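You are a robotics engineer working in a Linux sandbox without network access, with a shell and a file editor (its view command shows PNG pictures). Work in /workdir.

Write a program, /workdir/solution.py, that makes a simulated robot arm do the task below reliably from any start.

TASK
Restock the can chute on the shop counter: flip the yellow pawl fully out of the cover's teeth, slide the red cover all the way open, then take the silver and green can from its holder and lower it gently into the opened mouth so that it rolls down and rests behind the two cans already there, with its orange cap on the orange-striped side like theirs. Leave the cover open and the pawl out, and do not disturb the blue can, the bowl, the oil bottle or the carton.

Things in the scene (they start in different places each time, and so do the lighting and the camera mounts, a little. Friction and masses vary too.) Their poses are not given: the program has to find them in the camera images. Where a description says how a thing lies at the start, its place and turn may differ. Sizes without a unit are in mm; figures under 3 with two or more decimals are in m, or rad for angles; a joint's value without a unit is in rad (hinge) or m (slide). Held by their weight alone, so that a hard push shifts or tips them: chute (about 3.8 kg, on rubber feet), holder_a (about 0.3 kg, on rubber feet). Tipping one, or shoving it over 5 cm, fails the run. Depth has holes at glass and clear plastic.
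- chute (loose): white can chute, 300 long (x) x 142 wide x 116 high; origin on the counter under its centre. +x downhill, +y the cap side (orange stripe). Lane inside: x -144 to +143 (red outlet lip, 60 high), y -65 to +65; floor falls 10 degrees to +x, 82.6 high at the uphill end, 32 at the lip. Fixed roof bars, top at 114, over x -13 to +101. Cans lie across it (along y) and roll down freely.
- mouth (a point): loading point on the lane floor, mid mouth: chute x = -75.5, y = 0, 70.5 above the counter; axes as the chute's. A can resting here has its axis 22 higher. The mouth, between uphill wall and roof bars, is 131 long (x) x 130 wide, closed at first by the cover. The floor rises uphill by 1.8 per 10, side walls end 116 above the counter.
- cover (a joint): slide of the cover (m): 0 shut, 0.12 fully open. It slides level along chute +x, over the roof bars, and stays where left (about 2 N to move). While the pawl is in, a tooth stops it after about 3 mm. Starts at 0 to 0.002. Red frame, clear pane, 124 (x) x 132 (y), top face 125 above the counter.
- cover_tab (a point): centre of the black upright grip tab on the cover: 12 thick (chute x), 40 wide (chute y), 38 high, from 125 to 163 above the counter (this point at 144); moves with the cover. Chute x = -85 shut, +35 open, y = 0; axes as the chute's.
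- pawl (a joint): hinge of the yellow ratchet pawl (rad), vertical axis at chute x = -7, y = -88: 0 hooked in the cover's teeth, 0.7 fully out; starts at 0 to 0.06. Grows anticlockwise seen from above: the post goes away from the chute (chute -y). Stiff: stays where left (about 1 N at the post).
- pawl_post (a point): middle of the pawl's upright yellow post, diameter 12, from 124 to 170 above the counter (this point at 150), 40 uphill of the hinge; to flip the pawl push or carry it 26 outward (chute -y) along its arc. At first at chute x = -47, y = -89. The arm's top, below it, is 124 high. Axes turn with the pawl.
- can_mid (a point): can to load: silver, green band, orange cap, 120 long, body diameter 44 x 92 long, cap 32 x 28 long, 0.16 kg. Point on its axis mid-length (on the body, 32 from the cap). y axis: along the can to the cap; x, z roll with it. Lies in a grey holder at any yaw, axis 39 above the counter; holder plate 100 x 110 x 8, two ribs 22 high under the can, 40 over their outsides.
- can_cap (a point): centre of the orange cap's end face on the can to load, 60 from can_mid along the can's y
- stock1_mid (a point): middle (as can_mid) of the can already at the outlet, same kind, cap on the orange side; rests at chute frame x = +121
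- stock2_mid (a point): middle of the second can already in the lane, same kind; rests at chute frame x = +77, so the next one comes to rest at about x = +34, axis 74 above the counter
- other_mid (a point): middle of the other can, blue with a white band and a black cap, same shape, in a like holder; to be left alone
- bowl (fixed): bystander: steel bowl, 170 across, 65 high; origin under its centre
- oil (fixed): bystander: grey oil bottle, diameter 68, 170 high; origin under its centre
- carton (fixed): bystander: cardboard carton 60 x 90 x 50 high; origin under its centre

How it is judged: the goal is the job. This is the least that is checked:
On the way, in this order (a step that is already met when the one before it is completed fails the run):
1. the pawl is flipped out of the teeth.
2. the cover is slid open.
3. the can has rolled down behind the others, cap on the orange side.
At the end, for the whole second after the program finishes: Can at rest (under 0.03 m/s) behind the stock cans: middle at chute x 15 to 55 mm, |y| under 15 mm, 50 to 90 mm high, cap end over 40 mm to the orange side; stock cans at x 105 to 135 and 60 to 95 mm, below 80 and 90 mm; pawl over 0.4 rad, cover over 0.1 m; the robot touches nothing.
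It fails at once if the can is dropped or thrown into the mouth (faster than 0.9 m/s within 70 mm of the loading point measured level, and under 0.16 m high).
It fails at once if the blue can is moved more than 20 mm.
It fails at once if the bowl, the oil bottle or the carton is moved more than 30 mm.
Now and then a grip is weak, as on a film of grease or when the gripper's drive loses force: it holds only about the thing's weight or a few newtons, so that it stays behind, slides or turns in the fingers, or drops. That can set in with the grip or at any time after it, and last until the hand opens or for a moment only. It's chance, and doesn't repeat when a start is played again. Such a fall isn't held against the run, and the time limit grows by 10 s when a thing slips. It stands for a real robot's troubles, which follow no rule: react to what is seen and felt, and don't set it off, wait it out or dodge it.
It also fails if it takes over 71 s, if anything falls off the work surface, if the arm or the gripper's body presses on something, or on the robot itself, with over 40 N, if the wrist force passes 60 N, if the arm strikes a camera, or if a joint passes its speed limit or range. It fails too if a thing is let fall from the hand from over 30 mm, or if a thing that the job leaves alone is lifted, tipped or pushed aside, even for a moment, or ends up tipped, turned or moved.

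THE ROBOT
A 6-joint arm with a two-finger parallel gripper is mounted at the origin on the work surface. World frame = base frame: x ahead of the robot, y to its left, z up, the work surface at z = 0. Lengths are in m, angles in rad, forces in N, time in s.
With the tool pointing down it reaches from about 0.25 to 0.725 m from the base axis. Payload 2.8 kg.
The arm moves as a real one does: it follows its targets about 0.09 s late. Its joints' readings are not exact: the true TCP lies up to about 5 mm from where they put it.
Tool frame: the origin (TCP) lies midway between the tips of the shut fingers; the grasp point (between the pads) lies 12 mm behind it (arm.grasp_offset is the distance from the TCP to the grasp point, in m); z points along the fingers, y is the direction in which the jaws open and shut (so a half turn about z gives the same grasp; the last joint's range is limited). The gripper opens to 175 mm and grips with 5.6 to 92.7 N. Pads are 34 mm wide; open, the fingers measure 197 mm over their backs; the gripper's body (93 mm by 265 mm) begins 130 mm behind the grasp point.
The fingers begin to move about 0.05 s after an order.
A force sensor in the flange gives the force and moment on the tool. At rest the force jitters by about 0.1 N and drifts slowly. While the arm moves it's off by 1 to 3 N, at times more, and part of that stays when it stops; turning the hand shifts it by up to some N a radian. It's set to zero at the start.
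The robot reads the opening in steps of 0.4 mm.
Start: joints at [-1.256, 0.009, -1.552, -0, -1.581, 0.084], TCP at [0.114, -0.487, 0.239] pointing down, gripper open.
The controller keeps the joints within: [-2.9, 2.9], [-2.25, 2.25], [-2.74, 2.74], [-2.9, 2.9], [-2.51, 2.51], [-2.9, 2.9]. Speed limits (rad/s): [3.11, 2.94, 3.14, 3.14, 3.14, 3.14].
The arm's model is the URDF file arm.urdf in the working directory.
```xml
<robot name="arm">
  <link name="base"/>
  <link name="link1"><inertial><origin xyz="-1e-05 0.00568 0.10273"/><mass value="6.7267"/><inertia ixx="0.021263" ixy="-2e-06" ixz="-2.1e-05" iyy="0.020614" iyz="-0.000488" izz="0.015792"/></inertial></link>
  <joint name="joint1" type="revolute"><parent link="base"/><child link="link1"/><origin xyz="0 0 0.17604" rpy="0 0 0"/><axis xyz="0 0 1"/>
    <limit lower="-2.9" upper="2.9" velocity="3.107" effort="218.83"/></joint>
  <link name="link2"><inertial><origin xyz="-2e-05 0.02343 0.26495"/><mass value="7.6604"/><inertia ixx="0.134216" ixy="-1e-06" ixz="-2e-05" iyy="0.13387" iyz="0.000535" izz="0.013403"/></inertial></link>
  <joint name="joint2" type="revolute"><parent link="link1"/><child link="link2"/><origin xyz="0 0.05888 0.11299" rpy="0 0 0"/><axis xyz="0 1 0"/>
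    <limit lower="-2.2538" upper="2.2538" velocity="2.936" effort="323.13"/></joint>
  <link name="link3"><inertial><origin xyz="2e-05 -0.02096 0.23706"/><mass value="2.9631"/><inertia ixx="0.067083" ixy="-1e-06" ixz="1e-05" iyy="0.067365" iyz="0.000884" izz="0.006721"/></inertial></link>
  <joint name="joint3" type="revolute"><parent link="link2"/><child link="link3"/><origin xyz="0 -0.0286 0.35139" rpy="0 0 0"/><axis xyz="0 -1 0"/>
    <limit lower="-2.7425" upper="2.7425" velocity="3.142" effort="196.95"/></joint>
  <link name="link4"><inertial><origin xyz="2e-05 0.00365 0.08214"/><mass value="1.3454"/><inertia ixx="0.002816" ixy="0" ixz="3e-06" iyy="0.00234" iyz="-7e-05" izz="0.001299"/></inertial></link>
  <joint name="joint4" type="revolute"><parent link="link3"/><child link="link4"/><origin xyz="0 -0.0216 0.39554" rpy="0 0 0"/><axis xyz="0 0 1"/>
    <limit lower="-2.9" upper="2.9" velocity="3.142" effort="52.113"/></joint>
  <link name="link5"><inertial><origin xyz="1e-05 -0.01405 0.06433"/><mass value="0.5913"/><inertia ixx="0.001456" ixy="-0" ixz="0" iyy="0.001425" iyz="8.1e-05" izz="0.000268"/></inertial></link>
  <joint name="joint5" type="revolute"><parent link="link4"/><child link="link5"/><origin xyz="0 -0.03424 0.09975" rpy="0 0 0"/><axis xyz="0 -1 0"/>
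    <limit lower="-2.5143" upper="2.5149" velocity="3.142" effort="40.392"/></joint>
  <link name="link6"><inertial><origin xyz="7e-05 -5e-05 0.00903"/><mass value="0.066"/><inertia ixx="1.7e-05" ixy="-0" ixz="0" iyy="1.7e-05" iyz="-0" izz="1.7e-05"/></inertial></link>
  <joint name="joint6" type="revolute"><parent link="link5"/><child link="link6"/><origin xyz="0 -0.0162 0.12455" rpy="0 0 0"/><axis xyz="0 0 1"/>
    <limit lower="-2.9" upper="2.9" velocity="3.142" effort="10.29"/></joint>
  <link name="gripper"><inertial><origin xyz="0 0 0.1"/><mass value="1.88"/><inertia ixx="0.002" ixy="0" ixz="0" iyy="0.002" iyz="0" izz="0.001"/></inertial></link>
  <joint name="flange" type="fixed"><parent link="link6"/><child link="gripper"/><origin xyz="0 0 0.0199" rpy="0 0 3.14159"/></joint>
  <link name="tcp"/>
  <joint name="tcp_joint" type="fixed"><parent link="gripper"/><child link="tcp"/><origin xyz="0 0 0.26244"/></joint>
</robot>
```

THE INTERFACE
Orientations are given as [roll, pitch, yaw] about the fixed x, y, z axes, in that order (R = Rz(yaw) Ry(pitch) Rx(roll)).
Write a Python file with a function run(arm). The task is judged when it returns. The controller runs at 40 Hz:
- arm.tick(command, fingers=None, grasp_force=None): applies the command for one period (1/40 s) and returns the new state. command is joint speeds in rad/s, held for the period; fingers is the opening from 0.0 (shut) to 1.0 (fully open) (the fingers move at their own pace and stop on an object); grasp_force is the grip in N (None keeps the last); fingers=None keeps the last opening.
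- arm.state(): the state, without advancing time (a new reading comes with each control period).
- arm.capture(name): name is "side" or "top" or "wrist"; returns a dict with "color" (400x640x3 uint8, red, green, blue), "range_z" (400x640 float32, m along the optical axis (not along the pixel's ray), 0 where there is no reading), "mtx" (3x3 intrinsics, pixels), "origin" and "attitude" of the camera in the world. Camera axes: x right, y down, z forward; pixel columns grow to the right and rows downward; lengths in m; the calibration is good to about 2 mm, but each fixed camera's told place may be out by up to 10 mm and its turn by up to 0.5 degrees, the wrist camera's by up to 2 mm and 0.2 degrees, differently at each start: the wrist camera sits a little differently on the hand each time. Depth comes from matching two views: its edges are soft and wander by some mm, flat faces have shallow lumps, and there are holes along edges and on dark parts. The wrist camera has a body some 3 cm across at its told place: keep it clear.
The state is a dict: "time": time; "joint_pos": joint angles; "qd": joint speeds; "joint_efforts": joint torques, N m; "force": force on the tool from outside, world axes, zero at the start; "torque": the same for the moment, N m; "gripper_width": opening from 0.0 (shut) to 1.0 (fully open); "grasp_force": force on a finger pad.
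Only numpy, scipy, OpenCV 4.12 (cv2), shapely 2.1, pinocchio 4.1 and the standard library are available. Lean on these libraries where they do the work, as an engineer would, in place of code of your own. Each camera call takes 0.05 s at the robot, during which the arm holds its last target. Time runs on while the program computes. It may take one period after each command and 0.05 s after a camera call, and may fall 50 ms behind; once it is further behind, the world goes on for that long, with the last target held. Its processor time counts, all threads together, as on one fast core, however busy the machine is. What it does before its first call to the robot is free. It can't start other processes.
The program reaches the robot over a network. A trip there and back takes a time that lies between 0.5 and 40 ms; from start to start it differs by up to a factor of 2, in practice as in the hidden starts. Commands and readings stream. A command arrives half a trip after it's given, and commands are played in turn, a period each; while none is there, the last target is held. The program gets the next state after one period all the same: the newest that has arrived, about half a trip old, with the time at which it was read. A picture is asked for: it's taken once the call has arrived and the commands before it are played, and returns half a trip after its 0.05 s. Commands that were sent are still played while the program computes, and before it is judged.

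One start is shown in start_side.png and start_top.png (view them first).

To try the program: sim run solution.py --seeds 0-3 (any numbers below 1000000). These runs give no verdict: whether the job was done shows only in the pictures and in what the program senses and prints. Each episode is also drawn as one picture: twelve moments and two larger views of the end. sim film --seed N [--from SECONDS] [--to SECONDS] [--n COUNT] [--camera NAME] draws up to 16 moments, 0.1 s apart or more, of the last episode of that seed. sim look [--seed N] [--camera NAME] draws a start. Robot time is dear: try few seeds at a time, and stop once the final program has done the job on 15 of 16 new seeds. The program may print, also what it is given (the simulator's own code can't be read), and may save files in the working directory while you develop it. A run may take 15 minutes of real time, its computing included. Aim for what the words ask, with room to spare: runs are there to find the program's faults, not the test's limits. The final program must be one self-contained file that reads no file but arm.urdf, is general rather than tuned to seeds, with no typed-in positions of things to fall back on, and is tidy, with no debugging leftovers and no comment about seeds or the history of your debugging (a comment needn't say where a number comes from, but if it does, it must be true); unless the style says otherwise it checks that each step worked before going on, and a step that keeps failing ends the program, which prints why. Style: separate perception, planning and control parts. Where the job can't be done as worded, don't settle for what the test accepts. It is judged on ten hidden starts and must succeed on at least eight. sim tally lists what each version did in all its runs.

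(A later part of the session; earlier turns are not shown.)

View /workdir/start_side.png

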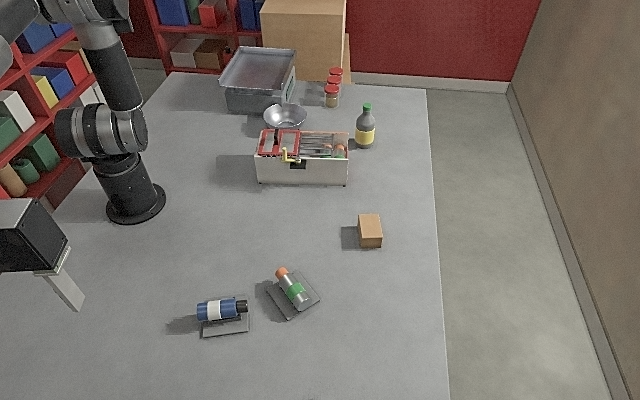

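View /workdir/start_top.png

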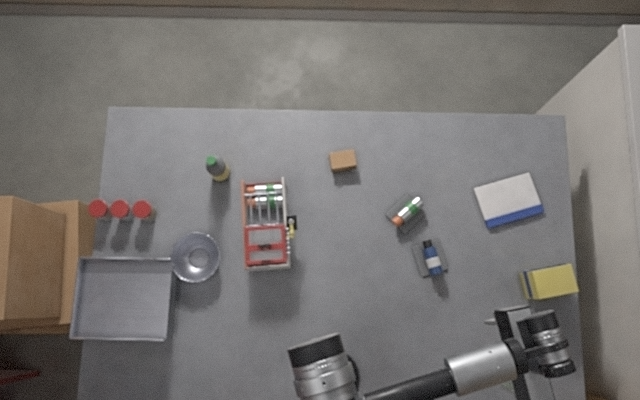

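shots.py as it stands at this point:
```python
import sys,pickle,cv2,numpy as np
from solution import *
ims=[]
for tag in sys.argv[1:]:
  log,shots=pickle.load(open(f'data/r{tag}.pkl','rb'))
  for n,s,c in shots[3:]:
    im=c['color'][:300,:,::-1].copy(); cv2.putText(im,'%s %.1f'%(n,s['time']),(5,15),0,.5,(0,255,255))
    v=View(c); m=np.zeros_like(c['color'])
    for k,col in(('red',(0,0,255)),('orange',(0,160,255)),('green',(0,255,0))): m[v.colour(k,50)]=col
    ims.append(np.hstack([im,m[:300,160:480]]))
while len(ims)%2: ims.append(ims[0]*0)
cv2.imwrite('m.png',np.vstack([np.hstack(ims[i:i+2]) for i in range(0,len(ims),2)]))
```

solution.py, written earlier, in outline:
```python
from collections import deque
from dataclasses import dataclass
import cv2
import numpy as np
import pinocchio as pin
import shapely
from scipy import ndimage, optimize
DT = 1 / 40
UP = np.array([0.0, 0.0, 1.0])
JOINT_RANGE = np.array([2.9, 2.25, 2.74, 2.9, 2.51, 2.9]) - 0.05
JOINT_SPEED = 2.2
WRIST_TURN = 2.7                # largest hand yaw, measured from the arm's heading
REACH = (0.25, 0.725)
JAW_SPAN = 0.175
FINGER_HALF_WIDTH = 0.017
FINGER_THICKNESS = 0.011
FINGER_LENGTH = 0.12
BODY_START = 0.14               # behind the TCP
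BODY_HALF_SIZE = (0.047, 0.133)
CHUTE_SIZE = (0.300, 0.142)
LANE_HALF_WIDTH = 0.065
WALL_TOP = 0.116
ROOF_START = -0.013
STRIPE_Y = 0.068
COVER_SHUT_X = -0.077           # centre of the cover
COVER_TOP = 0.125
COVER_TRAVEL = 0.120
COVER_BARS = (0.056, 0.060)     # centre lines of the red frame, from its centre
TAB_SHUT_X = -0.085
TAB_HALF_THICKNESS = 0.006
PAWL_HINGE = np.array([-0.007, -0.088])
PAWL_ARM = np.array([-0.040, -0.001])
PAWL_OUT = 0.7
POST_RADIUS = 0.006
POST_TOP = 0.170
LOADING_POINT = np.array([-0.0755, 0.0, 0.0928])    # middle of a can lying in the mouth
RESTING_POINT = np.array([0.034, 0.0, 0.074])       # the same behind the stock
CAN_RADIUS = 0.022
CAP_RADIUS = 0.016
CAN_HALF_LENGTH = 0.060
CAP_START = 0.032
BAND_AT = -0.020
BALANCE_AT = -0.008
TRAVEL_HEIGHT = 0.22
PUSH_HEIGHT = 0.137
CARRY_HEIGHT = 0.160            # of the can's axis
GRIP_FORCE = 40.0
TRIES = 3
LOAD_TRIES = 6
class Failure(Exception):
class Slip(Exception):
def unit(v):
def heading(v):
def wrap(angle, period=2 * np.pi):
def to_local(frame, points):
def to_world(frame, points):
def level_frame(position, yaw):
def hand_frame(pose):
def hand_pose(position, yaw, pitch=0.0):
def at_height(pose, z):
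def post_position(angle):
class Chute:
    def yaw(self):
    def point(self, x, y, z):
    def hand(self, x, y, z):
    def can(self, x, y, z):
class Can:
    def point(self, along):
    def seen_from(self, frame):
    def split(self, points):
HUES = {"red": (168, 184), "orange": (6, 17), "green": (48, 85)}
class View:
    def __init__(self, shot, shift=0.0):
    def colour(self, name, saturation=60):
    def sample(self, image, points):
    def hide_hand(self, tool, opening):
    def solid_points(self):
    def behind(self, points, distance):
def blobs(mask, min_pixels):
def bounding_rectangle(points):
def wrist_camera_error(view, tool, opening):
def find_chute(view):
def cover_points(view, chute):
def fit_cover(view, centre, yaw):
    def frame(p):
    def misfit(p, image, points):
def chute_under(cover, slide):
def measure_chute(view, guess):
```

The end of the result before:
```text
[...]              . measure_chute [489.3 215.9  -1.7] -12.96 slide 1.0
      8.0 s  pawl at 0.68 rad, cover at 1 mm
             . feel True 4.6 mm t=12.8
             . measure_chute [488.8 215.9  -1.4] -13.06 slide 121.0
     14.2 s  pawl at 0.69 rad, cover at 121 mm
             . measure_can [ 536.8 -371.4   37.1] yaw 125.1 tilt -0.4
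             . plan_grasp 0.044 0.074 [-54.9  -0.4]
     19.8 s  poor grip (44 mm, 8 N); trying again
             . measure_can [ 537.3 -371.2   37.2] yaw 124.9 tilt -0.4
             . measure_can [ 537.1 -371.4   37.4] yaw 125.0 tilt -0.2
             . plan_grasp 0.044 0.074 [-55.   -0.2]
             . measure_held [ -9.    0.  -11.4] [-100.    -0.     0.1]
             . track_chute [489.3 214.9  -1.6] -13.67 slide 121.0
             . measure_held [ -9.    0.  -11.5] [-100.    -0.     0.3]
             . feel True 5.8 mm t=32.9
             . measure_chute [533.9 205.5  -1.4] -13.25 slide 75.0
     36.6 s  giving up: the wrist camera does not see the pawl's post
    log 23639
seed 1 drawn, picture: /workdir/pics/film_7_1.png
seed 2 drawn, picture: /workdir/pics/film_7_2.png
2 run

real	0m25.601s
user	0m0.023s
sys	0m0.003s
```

```bash
cd /workdir; python3 shots.py 75906; cat > tr.py <<'E'
import sys,pickle,numpy as np
from solution import *
np.set_printoptions(suppress=True,precision=1,linewidth=200)
log,shots=pickle.load(open(f'data/r{sys.argv[1]}.pkl','rb'));K=Kinematics()
for c,k,s in log[::int(sys.argv[4]) if len(sys.argv)>4 else 1]:
    if float(sys.argv[2])<=s['time']<=float(sys.argv[3]): print('%.2f'%s['time'],K.forward(s['joint_pos']).translation*1e3,s['force'],'w %.1f g %.1f'%(s['gripper_width']*175,s['grasp_force']),'%.1f'%(k['fingers']*175) if k else '')
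E
python3 tr.py 23639 18.7 20.4 2; echo; python3 tr.py 23639 23.5 26 2;echo;  python3 tr.py 23639 11.7 13.3 2; echo;  python3 tr.py 23639 31.5 35 2
```

View /workdir/m.png

View /workdir/pics/film_7_2.png

```text
18.72 [ 542.  -378.1   35.6] [0.7 1.2 0.2] w 73.9 g 0.0 
18.77 [ 542.  -378.1   32.3] [1.1 1.3 0.2] w 73.9 g 0.0 
18.82 [ 541.8 -378.    29.3] [ 0.8  1.4 -0.1] w 73.9 g 0.0 
18.87 [ 541.7 -377.9   27.2] [ 0.8  1.  -0.6] w 73.9 g 0.0 
18.92 [ 541.6 -377.8   26.1] [ 0.1  1.1 -0.5] w 73.9 g 0.0 72.4
18.97 [ 541.7 -377.9   25.8] [ 0.4  1.4 -0.2] w 73.9 g 0.0 69.4
19.02 [ 541.8 -378.    25.8] [ 0.2  1.2 -0.2] w 72.4 g 0.0 66.5
19.07 [ 541.8 -378.    25.8] [0.1 0.9 0.4] w 70.0 g 0.0 63.6
19.12 [ 541.8 -378.    25.8] [0.2 1.  0.4] w 67.1 g 0.0 60.6
19.17 [ 541.8 -378.    25.8] [0.1 0.9 0.6] w 64.3 g 0.0 57.7
19.22 [ 541.8 -378.1   25.9] [0.2 0.9 0.1] w 61.1 g 0.0 54.7
19.27 [ 541.8 -378.1   25.9] [0.2 1.  0.4] w 58.2 g 0.0 51.8
19.32 [ 541.8 -378.1   25.9] [0.4 1.2 0.5] w 55.4 g 0.0 48.8
19.37 [ 541.8 -378.1   25.9] [0.3 0.8 0.3] w 52.6 g 0.0 45.9
19.42 [ 541.8 -378.1   25.9] [0.2 1.1 0.2] w 49.4 g 0.0 42.9
19.47 [ 541.8 -378.1   25.9] [0.4 1.1 0.6] w 46.5 g 0.0 40.0
19.52 [ 541.7 -378.3   25.9] [-0.6 -0.   0.7] w 43.7 g 21.6 
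19.57 [ 541.7 -378.3   25.9] [-1.   1.   0.5] w 43.7 g 40.0 
19.62 [ 541.7 -378.3   25.9] [-1.2  0.8  0.6] w 43.7 g 40.0 
19.67 [ 541.7 -378.3   25.9] [-0.9  0.7  0.9] w 43.7 g 40.0 
19.72 [ 541.7 -378.3   25.9] [-0.2  0.1  1.1] w 43.7 g 29.9 
19.77 [ 541.7 -378.3   25.9] [-0.1  0.8  1. ] w 43.7 g 9.5 
19.82 [ 541.7 -378.3   25.9] [-0.3  0.6  0.8] w 44.0 g 8.1 44.4
19.87 [ 541.7 -378.3   25.9] [-0.4  0.9  0.8] w 44.0 g 7.9 45.8
19.92 [ 541.7 -378.3   25.9] [0.1 1.1 0.2] w 44.4 g 0.0 47.2
19.97 [ 541.7 -378.3   25.9] [0.  1.2 0. ] w 45.5 g 0.0 48.6
20.02 [ 541.7 -378.3   25.9] [-0.1  1.1  0.1] w 46.9 g 0.0 50.0
20.07 [ 541.7 -378.3   25.9] [0.3 1.2 0.4] w 48.3 g 0.0 51.4
20.12 [ 541.7 -378.3   25.9] [0.3 1.1 0.5] w 49.7 g 0.0 52.9
20.17 [ 541.7 -378.3   25.9] [0.1 0.7 0.3] w 51.1 g 0.0 54.3
20.22 [ 541.7 -378.3   25.9] [-0.1  1.   0.4] w 52.6 g 0.0 55.7
20.27 [ 541.7 -378.3   25.9] [ 0.1  1.1 -0.1] w 54.0 g 0.0 
20.32 [ 541.7 -378.3   25.9] [0.1 1.2 0.4] w 55.0 g 0.0 
20.37 [ 541.7 -378.3   25.9] [-0.1  1.1  0.2] w 55.4 g 0.0 

23.52 [ 542.7 -377.5   81.1] [-0.2  0.7  0.5] w 73.9 g 0.0 
23.57 [ 542.7 -377.7   81.1] [0.2 0.9 0.5] w 73.9 g 0.0 
23.62 [ 542.7 -377.9   81.1] [0.3 1.  0.6] w 73.9 g 0.0 
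23.68 [ 542.9 -378.1   80.6] [0.4 1.3 1. ] w 73.9 g 0.0 
23.73 [ 543.1 -378.3   79.5] [0.1 0.7 0.9] w 73.9 g 0.0 
23.77 [ 543.3 -378.4   77.9] [0.9 1.3 1.7] w 73.9 g 0.0 
23.82 [ 543.3 -378.5   75.2] [0.5 0.3 1.7] w 73.9 g 0.0 
23.88 [ 543.2 -378.4   71.7] [0.4 0.6 0.5] w 73.9 g 0.0 
23.93 [ 542.9 -378.3   67.6] [-0.2 -0.1 -0.2] w 73.9 g 0.0 
23.98 [ 542.7 -378.1   63.5] [-0.4  0.1 -0. ] w 73.9 g 0.0 
24.02 [ 542.5 -378.    59.4] [-0.2  0.6 -0.2] w 73.9 g 0.0 
24.07 [ 542.3 -378.1   55.6] [ 0.5  0.2 -0.1] w 73.9 g 0.0 
24.12 [ 542.2 -378.1   51.9] [1.2 1.1 0.5] w 73.9 g 0.0 
24.18 [ 542.2 -378.1   48.3] [1.  1.3 0.4] w 73.9 g 0.0 
24.23 [ 542.2 -378.2   44.8] [0.7 0.4 1.2] w 73.9 g 0.0 
24.27 [ 542.2 -378.2   41.3] [0.3 0.1 0.3] w 73.9 g 0.0 
24.32 [ 542.2 -378.2   37.7] [0.2 0.9 0.7] w 73.9 g 0.0 
24.38 [ 542.2 -378.2   34.3] [0.3 0.4 0. ] w 73.9 g 0.0 
24.43 [ 542.1 -378.2   31.1] [-0.1  0.7  0. ] w 73.9 g 0.0 
24.48 [ 541.9 -378.1   28.5] [0.6 0.4 0.3] w 73.9 g 0.0 
24.52 [ 541.8 -378.    26.8] [ 0.   0.3 -0.5] w 73.9 g 0.0 
24.57 [ 541.8 -378.    26.2] [0.5 0.5 0.1] w 73.9 g 0.0 70.9
24.62 [ 541.9 -378.1   26.2] [0.7 0.6 1.1] w 73.5 g 0.0 68.0
24.68 [ 542.  -378.1   26.1] [0.4 0.4 0.8] w 71.0 g 0.0 65.0
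24.73 [ 542.  -378.1   26.1] [0.3 0.7 0.5] w 68.5 g 0.0 62.1
24.77 [ 542.  -378.1   26.1] [0.4 0.7 0.6] w 65.7 g 0.0 59.1
24.82 [ 542.  -378.1   26.1] [0.3 0.6 0.6] w 62.9 g 0.0 56.2
24.88 [ 542.  -378.1   26.1] [0.4 0.6 0.7] w 59.7 g 0.0 53.3
24.93 [ 541.9 -378.2   26.2] [0.4 0.6 0.7] w 56.8 g 0.0 50.3
24.98 [ 541.9 -378.2   26.2] [0.4 0.5 0.7] w 54.0 g 0.0 47.4
25.02 [ 541.9 -378.2   26.2] [0.3 0.6 0.3] w 51.1 g 0.0 44.4
25.07 [ 541.9 -378.2   26.2] [0.4 0.5 0.4] w 47.9 g 0.0 41.5
25.12 [ 541.9 -378.2   26.2] [0.6 0.8 0.5] w 45.1 g 0.0 0.0
25.18 [ 541.8 -378.3   26.2] [-0.5  1.   0.3] w 43.7 g 40.0 
25.23 [ 541.8 -378.4   26.2] [-0.5  1.1  0.6] w 43.7 g 40.0 
25.27 [ 541.8 -378.4   26.2] [-0.4  0.9  0.9] w 43.7 g 40.0 
25.32 [ 541.8 -378.4   26.2] [-0.2  1.   0.7] w 43.7 g 40.0 
25.38 [ 541.8 -378.4   26.2] [-0.3  1.   0.6] w 43.7 g 40.0 
25.43 [ 541.8 -378.4   26.2] [-0.4  0.8  0.7] w 43.7 g 40.0 
25.48 [ 541.8 -378.4   26.2] [-0.6  0.7  0.9] w 43.7 g 40.0 
25.52 [ 541.8 -378.4   26.2] [-0.2  1.   0.8] w 43.7 g 40.0 
25.57 [ 541.8 -378.4   26.2] [-0.3  0.7  0.7] w 43.7 g 40.0 
25.62 [ 541.8 -378.4   26.2] [-0.4  1.   0.6] w 43.7 g 40.0 
25.68 [ 541.8 -378.4   26.3] [ 0.6  0.  -2.1] w 43.7 g 40.0 
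25.73 [ 541.4 -378.1   27.7] [-0.1  0.5 -3. ] w 43.7 g 40.0 
25.77 [ 540.8 -377.8   31.1] [-0.4  0.6 -3.1] w 43.7 g 40.0 
25.82 [ 541.  -377.9   36.3] [-0.9  0.8 -2.2] w 43.7 g 40.0 
25.88 [ 541.7 -378.3   42. ] [ 0.5  0.5 -1.9] w 43.7 g 40.0 
25.93 [ 542.4 -378.7   47.2] [ 1.1  0.6 -0.9] w 43.7 g 40.0 
25.98 [ 542.9 -379.    50.7] [ 0.6 -0.1 -0.7] w 43.7 g 40.0 

11.70 [490.5 216.4 136. ] [-2.8  2.7 -0.1] w 0.4 g 1.1 
11.75 [493.7 215.7 135.9] [-1.8  2.7  1.4] w 0.4 g 1.1 
11.80 [496.2 215.1 135.9] [-2.3  2.6  2.7] w 0.4 g 1.0 
11.85 [497.8 214.7 135.8] [-1.2  2.5  2.5] w 0.4 g 1.0 
11.90 [498.2 214.6 135.8] [-1.9  3.4  2.2] w 0.4 g 1.0 
11.95 [498.2 214.5 135.8] [-1.5  3.4  1.4] w 0.4 g 0.6 
12.00 [498.2 214.5 135.8] [-0.9  3.5  0.8] w 0.4 g 0.4 
12.05 [498.2 214.5 135.8] [-0.7  3.2  0.2] w 0.4 g 0.3 
12.10 [498.2 214.4 135.8] [-0.6  3.2 -0. ] w 0.4 g 0.2 
12.15 [498.2 214.3 135.8] [-0.5  3.3  0.3] w 0.4 g 0.1 
12.20 [498.1 214.2 135.8] [-0.5  2.8  0.1] w 0.4 g 0.0 
12.25 [498.1 214.2 135.8] [-0.3  2.7 -0.3] w 0.4 g 0.0 
12.30 [498.2 214.1 136. ] [-2.2  3.8 -1.8] w 0.4 g 1.0 
12.35 [498.4 214.  136.1] [-2.1  3.7 -1.9] w 0.4 g 1.0 
12.40 [498.9 213.9 136.1] [-2.4  3.5 -1. ] w 0.4 g 1.0 
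12.45 [499.5 213.8 136.1] [-2.3  3.  -0.8] w 0.4 g 1.0 
12.50 [500.1 213.7 136.1] [-2.3  2.3 -0.9] w 0.4 g 1.0 
12.55 [500.8 213.5 136.1] [-2.4  2.5 -0.5] w 0.4 g 1.0 
12.60 [501.3 213.4 136.1] [-2.8  2.5 -0.5] w 0.4 g 1.0 
12.65 [501.7 213.2 136. ] [-6.4  5.6  2. ] w 0.4 g 3.1 
12.70 [501.7 213.1 136.1] [-8.9  7.8  3.1] w 0.4 g 4.8 
12.75 [501.7 213.1 136. ] [-9.2  7.9  4. ] w 0.4 g 4.9 
12.80 [501.7 213.1 136. ] [-8.9  8.   4.1] w 0.4 g 4.8 
12.85 [501.7 213.1 136. ] [-9.3  7.8  4.3] w 0.4 g 4.8 
12.90 [501.7 213.1 136. ] [-9.2  7.9  4.1] w 0.4 g 4.8 
12.95 [501.7 213.1 136. ] [-7.1  8.3  4.5] w 0.4 g 4.1 
13.00 [500.9 212.7 135.8] [0.7 2.5 0. ] w 0.4 g 0.0 
13.05 [498.8 212.3 135.4] [ 0.4  2.7 -0. ] w 0.4 g 0.0 
13.10 [496.5 212.5 135.3] [-0.1  2.7 -0.1] w 0.4 g 0.0 
13.15 [495.1 212.9 135.5] [-0.4  2.4  0.2] w 0.4 g 0.0 
13.20 [494.6 213.5 135.9] [-0.4  2.5 -0.1] w 0.4 g 0.0 
13.25 [494.7 214.  136.2] [-0.3  3.1  0.6] w 0.4 g 0.0 
13.30 [494.6 214.2 136.4] [-0.4  2.8  0.1] w 0.4 g 0.0 

31.52 [414.3 224.3 105.2] [-0.7 -0.7 -1.5] w 43.7 g 40.0 
31.57 [414.2 224.3 102.7] [-1.1 -2.1 -1.9] w 43.7 g 40.0 
31.62 [414.2 224.4 100.2] [-0.6 -1.6 -1.2] w 43.7 g 40.0 
31.68 [414.2 224.4  97.7] [-0.8 -1.2 -0.5] w 43.7 g 40.0 
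31.73 [414.2 224.4  95.2] [-0.9 -1.1 -0.7] w 43.7 g 40.0 
31.77 [414.2 224.4  92.7] [-0.5 -1.7 -1.7] w 43.7 g 40.0 
31.82 [414.2 224.3  90.2] [-0.2 -1.2 -1.6] w 43.7 g 40.0 
31.88 [414.1 224.3  88. ] [-1.3 -1.2 -2.4] w 43.7 g 40.0 
31.93 [414.  224.2  86.3] [-0.8 -0.7 -1.9] w 43.7 g 40.0 
31.98 [413.9 224.2  85.3] [-0.9 -1.3 -2.5] w 43.7 g 40.0 
32.02 [414.  224.2  85. ] [-1.2 -0.8 -1.7] w 43.7 g 40.0 
32.08 [414.1 224.3  85. ] [-0.9 -0.9 -1.6] w 43.7 g 40.0 
32.12 [414.1 224.3  85. ] [-1.  -1.3 -1.5] w 43.7 g 40.0 
32.17 [414.1 224.3  85. ] [-1.2 -1.  -1.5] w 43.7 g 40.0 
32.23 [414.1 224.3  85. ] [-1.  -1.1 -1.3] w 43.7 g 40.0 
32.27 [414.1 224.3  85. ] [-1.  -1.  -1.7] w 43.7 g 40.0 
32.33 [414.1 224.3  85. ] [-1.1 -1.1 -1.2] w 43.7 g 40.0 
32.38 [414.4 224.4  85. ] [-0.9 -0.6 -1.1] w 43.7 g 40.0 
32.42 [414.6 224.6  84.8] [-0.9 -1.1 -1.1] w 43.7 g 40.0 
32.48 [414.6 224.6  84.3] [-1.2 -1.  -1. ] w 43.7 g 40.0 
32.52 [414.5 224.5  83.6] [-1.2 -0.9 -0.8] w 43.7 g 40.0 
32.58 [414.4 224.5  82.8] [-1.2 -1.2 -1.1] w 43.7 g 40.0 
32.62 [414.3 224.4  82.1] [-1.4 -1.7 -1.5] w 43.7 g 40.0 
32.67 [414.3 224.4  81.4] [-0.9 -0.9 -1.5] w 43.7 g 40.0 
32.73 [414.3 224.4  80.8] [-1.1 -0.9 -1. ] w 43.7 g 40.0 
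32.77 [414.3 224.4  80.2] [-0.8 -1.1 -0.9] w 43.7 g 40.0 
32.83 [414.3 224.4  79.7] [-1.1 -1.7  9.7] w 43.7 g 40.0 
32.88 [414.4 224.4  79.7] [-2.2 -3.3 12.4] w 43.7 g 40.0 
32.92 [414.6 224.5  79.7] [-0.8 -3.8 11. ] w 43.7 g 40.0 
32.98 [414.6 224.6  79.7] [-1.2 -3.4 10.7] w 43.7 g 40.0 45.1
33.02 [414.7 224.6  79.6] [ 0.3 -3.2  5.9] w 44.0 g 3.0 46.5
33.08 [414.6 224.6  79.5] [-0.1 -0.7  0.9] w 45.1 g 0.0 47.9
33.12 [414.6 224.6  79.5] [-0.9 -1.5  0.3] w 46.2 g 0.1 49.3
33.17 [414.5 224.6  79.5] [-1.1 -1.1  0. ] w 47.6 g 0.2 50.7
33.23 [414.5 224.5  79.5] [-1.  -1.2 -0. ] w 49.0 g 0.0 52.2
33.27 [414.5 224.5  79.4] [-0.9 -1.2 -0.1] w 50.4 g 0.2 53.6
33.33 [414.5 224.5  79.4] [-0.9 -1.1  0.1] w 51.8 g 0.1 55.0
33.38 [414.5 224.5  79.4] [-0.9 -1.1  0.2] w 53.3 g 0.1 
33.42 [414.5 224.5  79.4] [-0.4 -1.1  0.1] w 54.7 g 0.0 
33.48 [414.5 224.5  79.4] [-0.8 -1.1  0.3] w 55.4 g 0.1 
33.52 [414.5 224.5  79.4] [-0.9 -1.1  0.2] w 55.4 g 0.1 
33.58 [414.5 224.5  79.4] [-1.1 -1.   0.2] w 55.8 g 0.1 
33.62 [414.5 224.5  79.4] [-0.8 -1.3 -0. ] w 55.8 g 0.1 
33.67 [414.5 224.5  79.4] [-0.8 -1.2 -0.1] w 55.8 g 0.1 
33.73 [414.5 224.5  79.4] [-0.9 -1.2  0.3] w 55.8 g 0.1 
33.77 [414.5 224.5  79.4] [-0.5 -1.   0.6] w 55.8 g 0.1 
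33.83 [413.9 224.1  79.5] [-0.2 -0.3 -0.4] w 55.8 g 0.4 
33.88 [412.6 223.3  80.7] [-1.9 -1.3 -1.7] w 55.8 g 0.0 
33.92 [412.1 223.   83.7] [-1.7 -1.5 -2.4] w 55.8 g 0.1 
33.98 [412.5 223.2  88.1] [ 0.3 -2.6 -1.3] w 55.8 g 0.1 
34.02 [413.2 223.7  93.1] [-0.9 -1.2 -0.8] w 55.8 g 0.0 
34.08 [413.7 224.   98.1] [ 0.3 -1.   1. ] w 55.8 g 0.0 
34.12 [414.  224.2 102.8] [-0.7 -0.6  0.8] w 55.8 g 0.0 
34.17 [414.1 224.3 107.1] [-0.7 -0.9  0.3] w 55.8 g 0.0 
34.23 [414.2 224.3 111.3] [-0.1 -0.7 -0.3] w 55.8 g 0.0 
34.27 [414.2 224.3 115.4] [ 0.3 -1.1 -0.4] w 55.8 g 0.0 
34.33 [414.2 224.3 119.4] [-0.8 -1.   0.5] w 55.8 g 0.0 
34.38 [414.2 224.3 123.4] [-1.3 -1.   0.4] w 55.8 g 0.0 
34.42 [414.2 224.3 127.5] [-1.4 -0.9  0.5] w 55.8 g 0.0 
34.48 [414.2 224.3 131.5] [-1.  -1.4 -0.7] w 55.8 g 0.0 
34.52 [414.2 224.3 135.5] [-0.6 -0.4 -0.6] w 55.8 g 0.0 
34.58 [414.2 224.3 139.5] [-1.5 -0.  -0.3] w 55.8 g 0.0 
34.62 [414.2 224.3 143.5] [-1.1 -0.5 -0.5] w 55.8 g 0.0 
34.67 [414.2 224.3 147.6] [-0.6 -1.1 -0.5] w 55.8 g 0.0 
34.73 [414.2 224.3 151.5] [-0.6 -1.3 -0.2] w 55.8 g 0.0 
34.77 [414.3 224.4 155.2] [-0.4 -1.9  0.6] w 55.8 g 0.0 
34.83 [414.4 224.5 158.2] [-0.6 -1.1  0.6] w 55.8 g 0.0 
34.88 [414.5 224.6 160. ] [-0.8 -1.4  1.3] w 55.8 g 0.0 
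34.92 [414.5 224.6 160.8] [-0.9 -1.4  0.2] w 55.8 g 0.0 
34.98 [414.3 224.5 160.8] [-1.  -1.2 -0.4] w 55.8 g 0.0
```

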